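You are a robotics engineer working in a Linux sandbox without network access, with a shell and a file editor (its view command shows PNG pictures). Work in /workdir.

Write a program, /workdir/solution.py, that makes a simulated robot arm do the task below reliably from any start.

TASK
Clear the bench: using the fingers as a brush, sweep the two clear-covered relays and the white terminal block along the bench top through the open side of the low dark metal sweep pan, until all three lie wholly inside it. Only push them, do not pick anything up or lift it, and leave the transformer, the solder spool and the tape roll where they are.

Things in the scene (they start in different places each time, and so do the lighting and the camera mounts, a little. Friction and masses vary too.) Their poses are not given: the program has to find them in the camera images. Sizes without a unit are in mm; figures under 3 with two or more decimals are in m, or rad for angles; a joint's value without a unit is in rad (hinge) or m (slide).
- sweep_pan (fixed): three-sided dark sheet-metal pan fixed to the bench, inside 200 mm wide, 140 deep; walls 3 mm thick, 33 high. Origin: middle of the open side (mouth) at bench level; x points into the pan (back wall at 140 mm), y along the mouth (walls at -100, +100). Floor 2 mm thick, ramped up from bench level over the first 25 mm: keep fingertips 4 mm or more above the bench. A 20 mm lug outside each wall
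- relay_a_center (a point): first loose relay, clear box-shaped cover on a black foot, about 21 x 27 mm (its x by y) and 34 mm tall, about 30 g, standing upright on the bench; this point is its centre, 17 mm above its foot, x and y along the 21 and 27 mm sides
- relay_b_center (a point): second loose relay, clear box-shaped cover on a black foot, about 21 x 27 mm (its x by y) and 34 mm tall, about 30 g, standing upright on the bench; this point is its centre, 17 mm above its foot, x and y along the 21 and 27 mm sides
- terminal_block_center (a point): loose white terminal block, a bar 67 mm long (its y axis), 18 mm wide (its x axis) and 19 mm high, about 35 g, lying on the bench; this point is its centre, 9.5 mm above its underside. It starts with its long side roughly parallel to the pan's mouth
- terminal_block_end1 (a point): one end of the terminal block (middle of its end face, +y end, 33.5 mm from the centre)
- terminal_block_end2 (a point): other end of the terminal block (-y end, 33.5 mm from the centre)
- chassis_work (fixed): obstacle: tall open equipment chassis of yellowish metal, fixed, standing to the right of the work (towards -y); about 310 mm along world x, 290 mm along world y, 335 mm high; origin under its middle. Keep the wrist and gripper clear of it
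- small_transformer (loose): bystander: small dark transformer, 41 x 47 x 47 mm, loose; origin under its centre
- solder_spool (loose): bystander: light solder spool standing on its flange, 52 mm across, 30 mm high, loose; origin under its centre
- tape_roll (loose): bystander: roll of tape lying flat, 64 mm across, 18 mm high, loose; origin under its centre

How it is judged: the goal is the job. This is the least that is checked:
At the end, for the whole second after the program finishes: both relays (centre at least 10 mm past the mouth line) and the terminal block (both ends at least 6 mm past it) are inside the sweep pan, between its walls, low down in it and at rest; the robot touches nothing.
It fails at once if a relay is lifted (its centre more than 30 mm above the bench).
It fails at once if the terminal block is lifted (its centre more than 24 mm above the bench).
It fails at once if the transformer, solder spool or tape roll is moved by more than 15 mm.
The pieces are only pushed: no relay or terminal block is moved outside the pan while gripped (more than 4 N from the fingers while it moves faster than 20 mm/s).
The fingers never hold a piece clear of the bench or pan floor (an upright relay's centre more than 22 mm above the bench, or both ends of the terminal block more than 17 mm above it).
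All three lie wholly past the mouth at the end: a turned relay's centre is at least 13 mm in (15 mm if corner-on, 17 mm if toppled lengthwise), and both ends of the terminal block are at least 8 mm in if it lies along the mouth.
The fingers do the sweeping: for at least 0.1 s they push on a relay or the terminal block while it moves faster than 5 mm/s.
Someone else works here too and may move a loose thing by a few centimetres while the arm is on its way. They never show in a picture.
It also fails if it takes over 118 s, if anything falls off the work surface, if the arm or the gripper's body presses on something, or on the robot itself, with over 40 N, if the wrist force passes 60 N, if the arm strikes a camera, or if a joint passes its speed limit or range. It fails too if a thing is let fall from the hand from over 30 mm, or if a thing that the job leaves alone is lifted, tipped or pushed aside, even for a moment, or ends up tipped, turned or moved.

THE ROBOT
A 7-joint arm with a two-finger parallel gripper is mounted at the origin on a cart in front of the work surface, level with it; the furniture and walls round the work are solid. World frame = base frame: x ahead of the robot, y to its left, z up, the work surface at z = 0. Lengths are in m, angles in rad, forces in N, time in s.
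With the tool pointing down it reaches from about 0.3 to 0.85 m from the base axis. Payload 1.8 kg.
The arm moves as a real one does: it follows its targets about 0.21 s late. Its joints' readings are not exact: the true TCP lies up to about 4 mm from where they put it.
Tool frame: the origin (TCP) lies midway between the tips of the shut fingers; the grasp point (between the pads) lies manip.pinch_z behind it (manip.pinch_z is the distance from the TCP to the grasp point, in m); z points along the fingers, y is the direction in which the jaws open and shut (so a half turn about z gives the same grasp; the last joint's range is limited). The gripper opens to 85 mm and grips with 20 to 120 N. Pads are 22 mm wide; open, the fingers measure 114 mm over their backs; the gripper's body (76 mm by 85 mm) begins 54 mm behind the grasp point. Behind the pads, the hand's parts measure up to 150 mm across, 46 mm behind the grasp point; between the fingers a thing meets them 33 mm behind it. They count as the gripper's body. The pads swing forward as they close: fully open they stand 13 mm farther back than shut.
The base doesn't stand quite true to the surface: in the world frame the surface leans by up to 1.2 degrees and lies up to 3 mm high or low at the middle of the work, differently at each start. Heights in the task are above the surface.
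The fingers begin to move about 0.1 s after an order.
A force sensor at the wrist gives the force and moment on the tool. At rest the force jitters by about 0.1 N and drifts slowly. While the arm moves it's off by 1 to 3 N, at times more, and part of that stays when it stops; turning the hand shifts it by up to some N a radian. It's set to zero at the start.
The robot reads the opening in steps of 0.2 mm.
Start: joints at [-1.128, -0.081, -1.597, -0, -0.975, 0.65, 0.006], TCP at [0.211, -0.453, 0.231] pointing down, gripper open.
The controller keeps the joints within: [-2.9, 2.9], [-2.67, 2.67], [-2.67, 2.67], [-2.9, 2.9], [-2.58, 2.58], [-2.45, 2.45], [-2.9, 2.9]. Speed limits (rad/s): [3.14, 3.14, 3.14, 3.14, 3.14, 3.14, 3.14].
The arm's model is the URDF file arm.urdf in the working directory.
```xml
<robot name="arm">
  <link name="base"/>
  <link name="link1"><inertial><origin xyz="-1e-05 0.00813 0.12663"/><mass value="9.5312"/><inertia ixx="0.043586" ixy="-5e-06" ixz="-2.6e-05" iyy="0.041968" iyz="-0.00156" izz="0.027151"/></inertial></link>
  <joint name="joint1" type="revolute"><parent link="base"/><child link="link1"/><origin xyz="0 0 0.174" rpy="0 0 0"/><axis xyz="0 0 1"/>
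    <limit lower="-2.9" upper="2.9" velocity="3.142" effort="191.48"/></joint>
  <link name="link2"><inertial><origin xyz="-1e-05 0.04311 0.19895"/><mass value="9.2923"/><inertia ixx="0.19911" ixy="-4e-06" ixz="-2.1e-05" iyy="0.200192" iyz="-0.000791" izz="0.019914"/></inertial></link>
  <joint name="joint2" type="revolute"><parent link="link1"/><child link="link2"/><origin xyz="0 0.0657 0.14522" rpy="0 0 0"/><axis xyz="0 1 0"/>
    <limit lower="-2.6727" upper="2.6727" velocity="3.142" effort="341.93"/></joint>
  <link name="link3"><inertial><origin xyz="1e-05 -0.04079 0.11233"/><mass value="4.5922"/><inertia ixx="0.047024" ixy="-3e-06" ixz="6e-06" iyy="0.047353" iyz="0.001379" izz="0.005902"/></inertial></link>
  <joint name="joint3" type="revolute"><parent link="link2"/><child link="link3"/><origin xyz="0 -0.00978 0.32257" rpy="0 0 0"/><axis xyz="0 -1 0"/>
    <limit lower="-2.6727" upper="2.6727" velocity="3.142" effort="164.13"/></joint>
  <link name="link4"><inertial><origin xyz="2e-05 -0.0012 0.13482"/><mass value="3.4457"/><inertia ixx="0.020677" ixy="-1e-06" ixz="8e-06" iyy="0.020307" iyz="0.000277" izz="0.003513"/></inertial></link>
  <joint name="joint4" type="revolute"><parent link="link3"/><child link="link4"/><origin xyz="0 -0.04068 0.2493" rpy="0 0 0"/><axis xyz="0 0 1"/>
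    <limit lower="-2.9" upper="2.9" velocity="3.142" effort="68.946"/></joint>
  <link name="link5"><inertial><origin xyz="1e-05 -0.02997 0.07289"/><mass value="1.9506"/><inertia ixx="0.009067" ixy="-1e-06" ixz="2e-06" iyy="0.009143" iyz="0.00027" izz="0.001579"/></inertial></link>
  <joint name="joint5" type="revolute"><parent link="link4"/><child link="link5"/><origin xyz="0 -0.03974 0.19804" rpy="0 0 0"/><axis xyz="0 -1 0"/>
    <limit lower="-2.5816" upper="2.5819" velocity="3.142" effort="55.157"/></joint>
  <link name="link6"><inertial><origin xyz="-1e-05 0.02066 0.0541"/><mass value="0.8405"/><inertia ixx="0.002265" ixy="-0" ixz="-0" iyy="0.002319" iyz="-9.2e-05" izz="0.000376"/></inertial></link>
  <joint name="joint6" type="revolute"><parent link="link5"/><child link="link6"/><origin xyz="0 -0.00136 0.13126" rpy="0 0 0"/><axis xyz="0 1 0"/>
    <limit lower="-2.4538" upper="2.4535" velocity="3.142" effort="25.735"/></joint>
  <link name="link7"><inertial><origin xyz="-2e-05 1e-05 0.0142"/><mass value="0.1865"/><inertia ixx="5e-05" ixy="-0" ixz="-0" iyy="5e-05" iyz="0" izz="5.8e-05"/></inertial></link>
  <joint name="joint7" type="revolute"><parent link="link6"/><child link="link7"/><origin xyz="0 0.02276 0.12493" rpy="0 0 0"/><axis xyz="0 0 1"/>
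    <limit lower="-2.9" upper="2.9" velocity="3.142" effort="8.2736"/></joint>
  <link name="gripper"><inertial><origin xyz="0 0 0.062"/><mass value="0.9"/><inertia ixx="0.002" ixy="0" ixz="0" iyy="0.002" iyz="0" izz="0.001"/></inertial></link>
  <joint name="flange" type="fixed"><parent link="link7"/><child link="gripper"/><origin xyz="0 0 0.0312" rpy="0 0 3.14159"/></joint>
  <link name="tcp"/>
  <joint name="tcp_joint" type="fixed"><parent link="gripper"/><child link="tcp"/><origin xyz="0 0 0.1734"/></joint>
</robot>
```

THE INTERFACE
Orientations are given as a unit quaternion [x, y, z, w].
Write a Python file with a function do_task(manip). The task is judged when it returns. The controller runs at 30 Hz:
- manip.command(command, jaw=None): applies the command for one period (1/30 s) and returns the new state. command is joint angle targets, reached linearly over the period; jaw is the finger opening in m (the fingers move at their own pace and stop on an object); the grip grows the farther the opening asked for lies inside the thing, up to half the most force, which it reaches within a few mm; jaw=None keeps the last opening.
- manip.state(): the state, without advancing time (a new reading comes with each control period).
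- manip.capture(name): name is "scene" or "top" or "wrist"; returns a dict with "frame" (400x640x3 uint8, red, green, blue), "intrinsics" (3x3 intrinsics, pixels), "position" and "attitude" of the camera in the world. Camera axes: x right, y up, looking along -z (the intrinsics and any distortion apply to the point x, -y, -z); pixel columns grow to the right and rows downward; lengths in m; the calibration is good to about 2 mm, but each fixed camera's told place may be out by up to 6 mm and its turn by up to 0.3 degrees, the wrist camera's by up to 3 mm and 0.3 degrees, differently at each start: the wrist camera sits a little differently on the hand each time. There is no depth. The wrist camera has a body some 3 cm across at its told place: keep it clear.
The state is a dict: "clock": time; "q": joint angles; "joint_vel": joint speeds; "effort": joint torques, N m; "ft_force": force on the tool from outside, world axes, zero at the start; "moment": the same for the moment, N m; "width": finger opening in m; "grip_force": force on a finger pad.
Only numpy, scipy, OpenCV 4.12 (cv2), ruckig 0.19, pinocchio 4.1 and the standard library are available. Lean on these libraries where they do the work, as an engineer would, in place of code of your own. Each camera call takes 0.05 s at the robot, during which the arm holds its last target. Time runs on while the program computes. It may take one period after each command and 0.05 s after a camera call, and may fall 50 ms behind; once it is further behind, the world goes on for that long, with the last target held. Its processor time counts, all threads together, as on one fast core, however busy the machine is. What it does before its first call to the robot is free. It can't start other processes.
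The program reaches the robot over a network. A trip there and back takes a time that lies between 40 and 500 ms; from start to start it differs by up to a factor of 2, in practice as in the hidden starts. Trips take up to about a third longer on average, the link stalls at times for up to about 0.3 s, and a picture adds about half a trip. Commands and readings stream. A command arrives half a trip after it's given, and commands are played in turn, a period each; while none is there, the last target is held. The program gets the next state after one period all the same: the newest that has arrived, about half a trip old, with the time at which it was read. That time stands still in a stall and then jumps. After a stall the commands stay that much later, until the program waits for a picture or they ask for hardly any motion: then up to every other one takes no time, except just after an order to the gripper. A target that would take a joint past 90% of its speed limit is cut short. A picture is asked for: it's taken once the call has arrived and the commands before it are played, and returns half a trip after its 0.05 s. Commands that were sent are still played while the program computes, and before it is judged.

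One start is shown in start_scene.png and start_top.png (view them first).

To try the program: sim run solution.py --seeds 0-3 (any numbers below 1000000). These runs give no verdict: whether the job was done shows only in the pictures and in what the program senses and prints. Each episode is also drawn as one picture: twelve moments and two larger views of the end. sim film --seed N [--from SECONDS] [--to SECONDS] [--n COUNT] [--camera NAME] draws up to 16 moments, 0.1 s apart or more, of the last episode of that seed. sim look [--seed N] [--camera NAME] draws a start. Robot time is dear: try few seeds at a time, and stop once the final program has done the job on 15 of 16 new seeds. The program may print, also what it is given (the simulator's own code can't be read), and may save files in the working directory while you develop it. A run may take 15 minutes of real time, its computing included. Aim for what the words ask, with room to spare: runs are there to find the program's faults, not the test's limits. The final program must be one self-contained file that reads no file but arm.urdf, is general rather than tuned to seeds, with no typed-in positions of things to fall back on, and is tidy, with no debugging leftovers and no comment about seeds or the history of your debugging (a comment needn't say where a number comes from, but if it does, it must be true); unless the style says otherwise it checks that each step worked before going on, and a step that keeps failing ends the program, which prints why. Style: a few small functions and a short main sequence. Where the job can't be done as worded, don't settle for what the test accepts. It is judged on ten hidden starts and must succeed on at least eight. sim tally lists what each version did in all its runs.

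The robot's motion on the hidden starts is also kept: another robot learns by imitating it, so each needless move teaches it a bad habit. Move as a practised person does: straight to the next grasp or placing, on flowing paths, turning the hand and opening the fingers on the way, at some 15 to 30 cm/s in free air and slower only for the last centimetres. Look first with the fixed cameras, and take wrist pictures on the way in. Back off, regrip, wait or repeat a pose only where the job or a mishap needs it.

View /workdir/start_scene.png

View /workdir/start_top.png

```bash
cd /workdir; ls -la; sim --help; sim run --help; sim look --help; sim film --help; nproc; python3 -V
```

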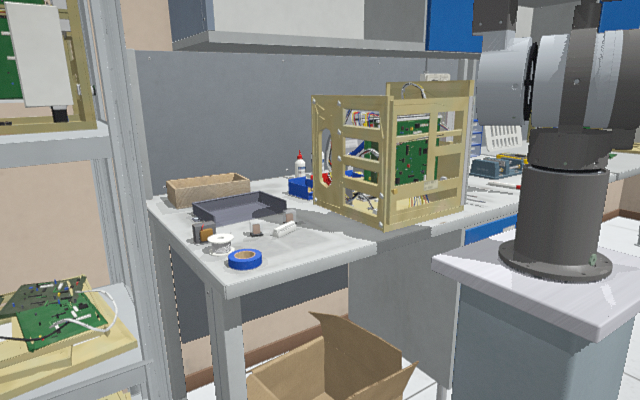

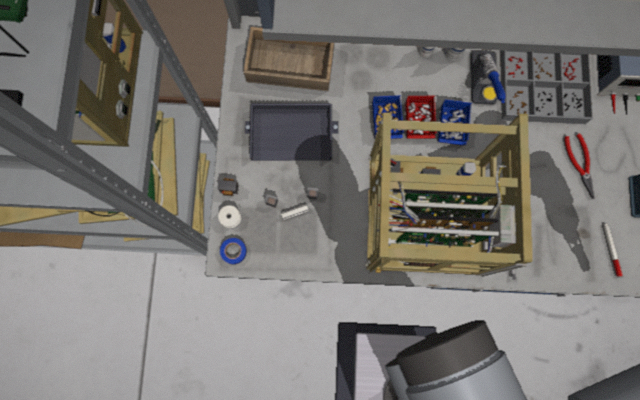

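```text
total 796
drwxr-xr-x  3 agent agent   4096 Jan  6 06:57 .
drwxr-xr-x 23 root  root    4096 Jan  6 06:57 ..
-rw-r--r--  1 agent agent   3495 Jan  1  1970 arm.urdf
drwxr-xr-x  2 agent agent   4096 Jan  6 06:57 pics
-rw-r--r--  1 agent agent 383265 Jan  1  1970 start_scene.png
-rw-r--r--  1 agent agent 413324 Jan  1  1970 start_top.png
usage: sim [-h] {run,look,film,tally} ...

positional arguments:
  {run,look,film,tally}

options:
  -h, --help            show this help message and exit
usage: sim run [-h] [--seeds SEEDS] [--film] program

positional arguments:
  program

options:
  -h, --help     show this help message and exit
  --seeds SEEDS
  --film
usage: sim look [-h] [--seed SEED] [--camera CAMERA]

options:
  -h, --help       show this help message and exit
  --seed SEED
  --camera CAMERA
usage: sim film [-h] [--seed SEED] [--from START] [--to STOP] [--n N]
                [--camera CAMERA]

options:
  -h, --help       show this help message and exit
  --seed SEED
  --from START
  --to STOP
  --n N
  --camera CAMERA
4
Python 3.13.15
```

```bash
cd /workdir; mkdir -p d; cat > probe.py <<'E'
import numpy as np, cv2, pickle, time, os, glob
def do_task(m):
    n=len(glob.glob('d/p*.pkl'))
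    out={}
    print([a for a in dir(m) if not a.startswith('_')], m.pinch_z)
    print(m.state())
    for c in ['top','scene','wrist']:
        r=m.capture(c); out[c]=r
        print(c,{k:np.round(v,4).tolist() for k,v in r.items() if k!='frame'}, m.state()['clock'])
    out['s']=m.state()
    pickle.dump(out,open(f'd/p{n}.pkl','wb'))
E
sim run probe.py --seeds 0-5; ls pics d
```

```text
seed 0: ran (4.04 s)
  peaks (forces smoothed over 0.04 s; joint_speed as a share of its limit): {'wrist_N': 0.13, 'joint_speed': 0.0}
  printed:
    ['Unreachable', 'capture', 'command', 'pinch_z', 'state'] 0.0187
    {'clock': 0.0, 'q': array([-1.12780231e+00, -7.56323563e-02, -1.59724979e+00,  1.33174672e-03,
           -9.77500761e-01,  6.50547008e-01,  6.21640677e-03]), 'joint_vel': array([-0.00294794, -0.00149678, -0.00220853,  0.00027086,  0.00097667,
            0.00656006,  0.00070342]), 'effort': array([-2.50233075e-01, -3.37390507e+01,  4.69495462e+01, -1.75501867e+00,
            2.30397916e+00, -3.27604359e-02,  4.91016500e-03]), 'ft_force': array([0., 0., 0.]), 'moment': array([-0.00188733, -0.0012208 , -0.00283885]), 'grip_force': 0.0, 'width': 0.08544}
    top {'intrinsics': [[547.0884, 0.0, 320.0285], [0.0, 547.0884, 199.3945], [0.0, 0.0, 1.0]], 'position': [0.206, 0.2489, 1.3368], 'attitude': [0.0729, -0.0666, -0.703, 0.7043]} 0.6083
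    scene {'intrinsics': [[413.2222, 0.0, 314.5148], [0.0, 413.2222, 201.3727], [0.0, 0.0, 1.0]], 'position': [-0.3713, 0.7422, 0.3227], 'attitude': [-0.2974, 0.5203, 0.7095, -0.3706]} 1.5333
    wrist {'intrinsics': [[285.9399, 0.0, 318.3045], [0.0, 285.9399, 201.5728], [0.0, 0.0, 1.0]], 'position': [0.2425, -0.5157, 0.3702], 'attitude': [0.0306, -0.1421, 0.9659, -0.2145]} 2.475
seed 1: ran (3.61 s)
  peaks (forces smoothed over 0.04 s; joint_speed as a share of its limit): {'wrist_N': 0.89, 'joint_speed': 0.01}
  printed:
    ['Unreachable', 'capture', 'command', 'pinch_z', 'state'] 0.0187
    {'clock': 0.0, 'q': array([-1.12795062e+00, -7.57966053e-02, -1.60900574e+00,  1.22578345e-03,
           -9.77322786e-01,  6.50450272e-01,  6.19605350e-03]), 'joint_vel': array([-0.00445361,  0.0197379 , -0.02892958,  0.00723135, -0.00836582,
            0.01062366,  0.00144761]), 'effort': array([ 4.62268556e-01, -3.36598430e+01,  3.69771034e+01, -1.63614249e+00,
            2.18730253e+00,  1.24806741e-02,  4.82176538e-03]), 'ft_force': array([0., 0., 0.]), 'moment': array([ 0.0028014 , -0.00640948,  0.00189631]), 'grip_force': 0.0, 'width': 0.08544}
    top {'intrinsics': [[547.0884, 0.0, 320.0285], [0.0, 547.0884, 199.3945], [0.0, 0.0, 1.0]], 'position': [0.2273, 0.2546, 1.3332], 'attitude': [-0.0532, 0.0577, 0.7114, -0.6983]} 0.5167
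    scene {'intrinsics': [[413.2222, 0.0, 314.5148], [0.0, 413.2222, 201.3727], [0.0, 0.0, 1.0]], 'position': [-0.3499, 0.7645, 0.3295], 'attitude': [-0.2897, 0.5197, 0.7002, -0.3945]} 1.3417
    wrist {'intrinsics': [[285.9399, 0.0, 318.3045], [0.0, 285.9399, 201.5728], [0.0, 0.0, 1.0]], 'position': [0.241, -0.5128, 0.363], 'attitude': [0.032, -0.1478, 0.965, -0.2142]} 2.0167
seed 2: ran (3.76 s)
  peaks (forces smoothed over 0.04 s; joint_speed as a share of its limit): {'wrist_N': 0.91, 'joint_speed': 0.01}
  printed:
    ['Unreachable', 'capture', 'command', 'pinch_z', 'state'] 0.0187
    {'clock': 0.0, 'q': array([-1.12771254e+00, -7.58390830e-02, -1.60900979e+00,  1.33436609e-03,
           -9.77356596e-01,  6.50493655e-01,  6.20302596e-03]), 'joint_vel': array([ 0.00129127,  0.02116344, -0.03052378,  0.00170614, -0.00911886,
            0.00832341,  0.00028381]), 'effort': array([-4.14643852e-01, -3.34043714e+01,  3.70061445e+01, -1.78297590e+00,
            2.21182435e+00, -5.09217415e-03, -8.08039932e-04]), 'ft_force': array([0., 0., 0.]), 'moment': array([ 0.00070552,  0.00368076, -0.00200468]), 'grip_force': 0.0, 'width': 0.08544}
    top {'intrinsics': [[547.0884, 0.0, 320.0285], [0.0, 547.0884, 199.3945], [0.0, 0.0, 1.0]], 'position': [0.1868, 0.2268, 1.3566], 'attitude': [-0.0761, 0.0624, 0.7145, -0.6926]} 0.575
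    scene {'intrinsics': [[413.2222, 0.0, 314.5148], [0.0, 413.2222, 201.3727], [0.0, 0.0, 1.0]], 'position': [-0.3773, 0.741, 0.3261], 'attitude': [-0.2929, 0.5194, 0.7041, -0.3856]} 1.3917
    wrist {'intrinsics': [[285.9399, 0.0, 318.3045], [0.0, 285.9399, 201.5728], [0.0, 0.0, 1.0]], 'position': [0.2412, -0.5128, 0.3631], 'attitude': [0.0319, -0.1478, 0.965, -0.2143]} 2.1917
seed 3: ran (3.04 s)
  peaks (forces smoothed over 0.04 s; joint_speed as a share of its limit): {'wrist_N': 0.14, 'joint_speed': 0.0}
  printed:
    ['Unreachable', 'capture', 'command', 'pinch_z', 'state'] 0.0187
    {'clock': 0.0, 'q': array([-1.12768718e+00, -7.55121822e-02, -1.59726793e+00,  1.39777939e-03,
           -9.77423234e-01,  6.50454575e-01,  6.20614375e-03]), 'joint_vel': array([ 9.90841523e-04,  2.12028606e-03, -3.70772754e-05, -9.93953773e-04,
           -4.57695936e-04, -1.63016652e-03,  1.75287380e-04]), 'effort': array([-6.33294443e-01, -3.44213649e+01,  4.68823434e+01, -1.85255567e+00,
            2.23482841e+00,  1.93435200e-02,  5.93547340e-03]), 'ft_force': array([0., 0., 0.]), 'moment': array([-0.00186446, -0.00259193, -0.00396351]), 'grip_force': 0.0, 'width': 0.08544}
    top {'intrinsics': [[547.0884, 0.0, 320.0285], [0.0, 547.0884, 199.3945], [0.0, 0.0, 1.0]], 'position': [0.18, 0.2374, 1.3456], 'attitude': [-0.0741, 0.0673, 0.7082, -0.6989]} 0.4167
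    scene {'intrinsics': [[413.2222, 0.0, 314.5148], [0.0, 413.2222, 201.3727], [0.0, 0.0, 1.0]], 'position': [-0.3729, 0.7553, 0.3112], 'attitude': [-0.2963, 0.5309, 0.6898, -0.3932]} 0.9667
    wrist {'intrinsics': [[285.9399, 0.0, 318.3045], [0.0, 285.9399, 201.5728], [0.0, 0.0, 1.0]], 'position': [0.2426, -0.5157, 0.3701], 'attitude': [0.0306, -0.1421, 0.9658, -0.2146]} 1.5667
seed 4: ran (3.85 s)
  peaks (forces smoothed over 0.04 s; joint_speed as a share of its limit): {'wrist_N': 0.11, 'joint_speed': 0.0}
  printed:
    ['Unreachable', 'capture', 'command', 'pinch_z', 'state'] 0.0187
    {'clock': 0.0, 'q': array([-1.12795502e+00, -7.55514670e-02, -1.59726227e+00,  1.27164549e-03,
           -9.77457651e-01,  6.50502437e-01,  6.18379313e-03]), 'joint_vel': array([-0.00072082, -0.00169755, -0.00047808,  0.00085099,  0.00041443,
            0.00087283, -0.00041045]), 'effort': array([ 3.92479291e-01, -3.41802039e+01,  4.69121824e+01, -1.65996390e+00,
            2.25769765e+00,  3.23217787e-03, -2.08055466e-03]), 'ft_force': array([0., 0., 0.]), 'moment': array([ 0.0073619 , -0.00528762,  0.00790583]), 'grip_force': 0.0, 'width': 0.08544}
    top {'intrinsics': [[547.0884, 0.0, 320.0285], [0.0, 547.0884, 199.3945], [0.0, 0.0, 1.0]], 'position': [0.2231, 0.256, 1.3318], 'attitude': [-0.0644, 0.0685, 0.7298, -0.6771]} 0.5833
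    scene {'intrinsics': [[413.2222, 0.0, 314.5148], [0.0, 413.2222, 201.3727], [0.0, 0.0, 1.0]], 'position': [-0.356, 0.7692, 0.3491], 'attitude': [-0.2782, 0.5195, 0.7055, -0.3938]} 1.4583
    wrist {'intrinsics': [[285.9399, 0.0, 318.3045], [0.0, 285.9399, 201.5728], [0.0, 0.0, 1.0]], 'position': [0.2424, -0.5158, 0.3702], 'attitude': [0.0306, -0.1421, 0.9659, -0.2144]} 2.2833
seed 5: ran (3.14 s)
  peaks (forces smoothed over 0.04 s; joint_speed as a share of its limit): {'wrist_N': 0.14, 'joint_speed': 0.0}
  printed:
    ['Unreachable', 'capture', 'command', 'pinch_z', 'state'] 0.0187
    {'clock': 0.0, 'q': array([-1.12775045e+00, -7.56806250e-02, -1.59726218e+00,  1.32323493e-03,
           -9.77457025e-01,  6.50600405e-01,  6.18097891e-03]), 'joint_vel': array([-0.00141509, -0.00335406,  0.00192939,  0.00047643,  0.00044492,
           -0.00382632, -0.00228221]), 'effort': array([-3.88538503e-01, -3.34551355e+01,  4.69690270e+01, -1.77655501e+00,
            2.35841023e+00, -5.32861173e-02,  7.06947972e-03]), 'ft_force': array([0., 0., 0.]), 'moment': array([-0.00062216,  0.00166534,  0.00266955]), 'grip_force': 0.0, 'width': 0.08544}
    top {'intrinsics': [[547.0884, 0.0, 320.0285], [0.0, 547.0884, 199.3945], [0.0, 0.0, 1.0]], 'position': [0.1824, 0.2282, 1.3552], 'attitude': [-0.078, 0.0663, 0.7172, -0.6893]} 0.5083
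    scene {'intrinsics': [[413.2222, 0.0, 314.5148], [0.0, 413.2222, 201.3727], [0.0, 0.0, 1.0]], 'position': [-0.3644, 0.7679, 0.3239], 'attitude': [-0.3065, 0.527, 0.6957, -0.3799]} 1.1
    wrist {'intrinsics': [[285.9399, 0.0, 318.3045], [0.0, 285.9399, 201.5728], [0.0, 0.0, 1.0]], 'position': [0.2426, -0.5157, 0.3702], 'attitude': [0.0306, -0.1421, 0.9659, -0.2145]} 1.6667
6 run
d:
p0.pkl
p1.pkl

pics:
```

```bash
cd /workdir; for s in 0 1 2 3 4 5 6 7 8 9 10 11; do sim look --seed $s --camera top; done; ls pics pics/*; sim tally
```

```text
picture: /workdir/pics/look_1.png
picture: /workdir/pics/look_2.png
picture: /workdir/pics/look_3.png
picture: /workdir/pics/look_4.png
picture: /workdir/pics/look_5.png
picture: /workdir/pics/look_6.png
picture: /workdir/pics/look_7.png
picture: /workdir/pics/look_8.png
picture: /workdir/pics/look_9.png
picture: /workdir/pics/look_10.png
picture: /workdir/pics/look_11.png
picture: /workdir/pics/look_12.png
pics/look_1.png
pics/look_10.png
pics/look_11.png
pics/look_12.png
pics/look_2.png
pics/look_3.png
pics/look_4.png
pics/look_5.png
pics/look_6.png
pics/look_7.png
pics/look_8.png
pics/look_9.png

pics:
look_1.png
look_10.png
look_11.png
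look_12.png
look_2.png
look_3.png
look_4.png
look_5.png
look_6.png
look_7.png
look_8.png
look_9.png
version 1, probe.py: 6 runs, on seeds 0-5; peak wrist force 1 N, highest fall 0 mm, largest shift of a thing to be left alone 0 mm
The program as it stands hasn't run.
```

```bash
cd /workdir; cat > m.py <<'E'
import cv2,numpy as np
ims=[cv2.imread(f'pics/look_{i}.png') for i in range(1,13)]
print(ims[0].shape)
c=[cv2.resize(i[50:320,170:420],None,fx=2,fy=2,interpolation=cv2.INTER_CUBIC) for i in ims]
cv2.imwrite('d/m.png',np.vstack([np.hstack(c[i:i+4]) for i in (0,4,8)]))
E
python3 m.py
```

View /workdir/d/m.png

```text
(400, 640, 3)
```

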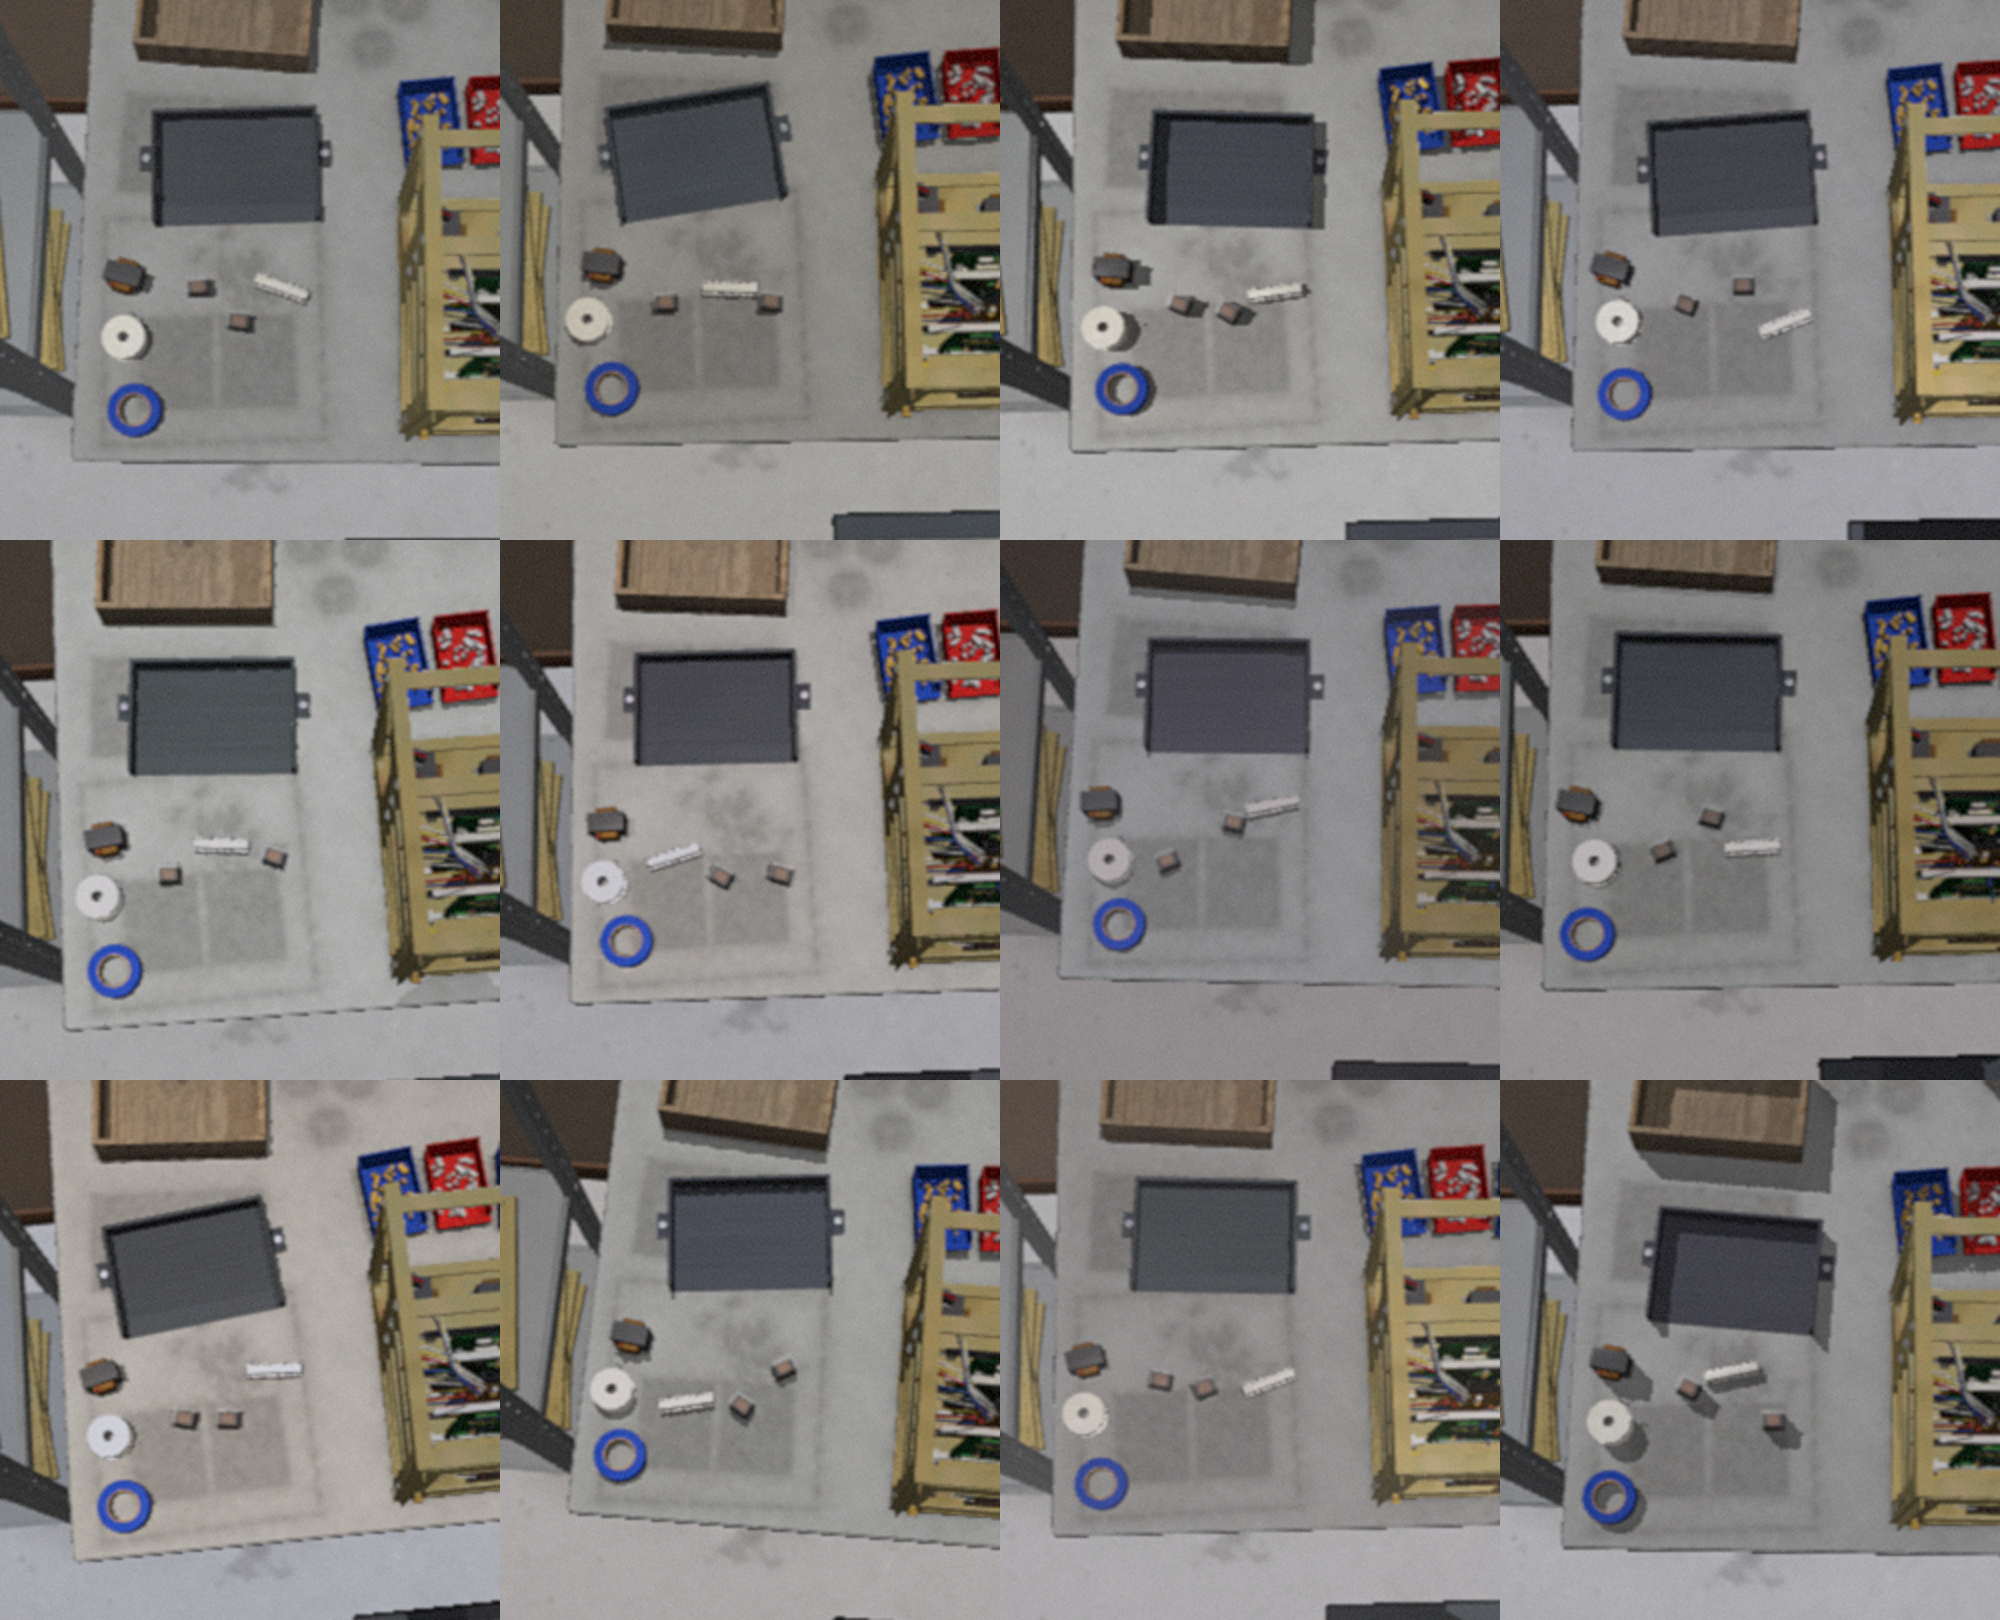

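```bash
cd /workdir; cat > u.py <<'E'
import numpy as np, cv2, pickle, pinocchio as pin
from scipy.spatial.transform import Rotation as Ro
np.set_printoptions(precision=4,suppress=True,linewidth=150)
M=pin.buildModelFromUrdf('arm.urdf');D=M.createData();F=M.getFrameId('tcp')
def fk(q):
    pin.framesForwardKinematics(M,D,np.array(q));return D.oMf[F].homogeneous.copy()
def proj(c,P):
    R=Ro.from_quat(c['attitude']).as_matrix()@np.diag([1,-1,-1]);p=(P-c['position'])@R@np.array(c['intrinsics']).T
    return p[...,:2]/p[...,2:]
def ortho(c,z=0,x=(0.2,1.0),y=(-0.3,0.7),s=0.001):
    X,Y=np.meshgrid(np.arange(x[1],x[0],-s),np.arange(y[1],y[0],-s),indexing='ij')
    uv=proj(c,np.dstack([X,Y,X*0+z])).astype('f4')
    return cv2.remap(c['frame'][...,::-1],uv[...,0],uv[...,1],cv2.INTER_CUBIC)
E
cat > a.py <<'E'
from u import *
for n in (0,1):
    d=pickle.load(open(f'd/p{n}.pkl','rb'))
    T=fk(d['s']['q']);print(T)
    w=d['wrist'];print(w.keys());print(T[:3,:3].T@(w['position']-T[:3,3]));print(T[:3,:3].T@Ro.from_quat(w['attitude']).as_matrix()@np.diag([1,-1,-1]))
o=ortho(d['top'])
for i in range(0,1001,100):
    cv2.line(o,(i,0),(i,800),(0,255,0),1);cv2.putText(o,f'{0.7-i/1000:.1f}',(i+2,12),0,.45,(0,0,255))
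    cv2.line(o,(0,i),(1000,i),(0,255,0),1);cv2.putText(o,f'{1-i/1000:.1f}',(2,i-2),0,.45,(0,0,255))
cv2.imwrite('d/o.png',np.vstack([o,cv2.resize(w['frame'][...,::-1],(1000,625))]))
cv2.imwrite('d/s.png',cv2.resize(d['scene']['frame'][60:330,130:490,::-1],None,fx=4,fy=4,interpolation=cv2.INTER_CUBIC))
E
python3 a.py
```

View /workdir/d/o.png

View /workdir/d/s.png

```text
[[ 0.4232 -0.906  -0.0022  0.2114]
 [-0.906  -0.4232  0.0078 -0.4514]
 [-0.008  -0.0013 -1.      0.2283]
 [ 0.      0.      0.      1.    ]]
dict_keys(['frame', 'intrinsics', 'position', 'attitude'])
[ 0.0703 -0.0011 -0.1425]
[[-0.0002 -0.96   -0.2799]
 [ 1.     -0.     -0.0005]
 [ 0.0005 -0.2799  0.96  ]]
[[ 0.423  -0.9061 -0.0022  0.2113]
 [-0.9061 -0.423   0.0077 -0.4515]
 [-0.008  -0.0012 -1.      0.2283]
 [ 0.      0.      0.      1.    ]]
dict_keys(['frame', 'intrinsics', 'position', 'attitude'])
[ 0.0703 -0.0011 -0.1425]
[[-0.0001 -0.96   -0.2799]
 [ 1.      0.     -0.0005]
 [ 0.0005 -0.2799  0.96  ]]
```

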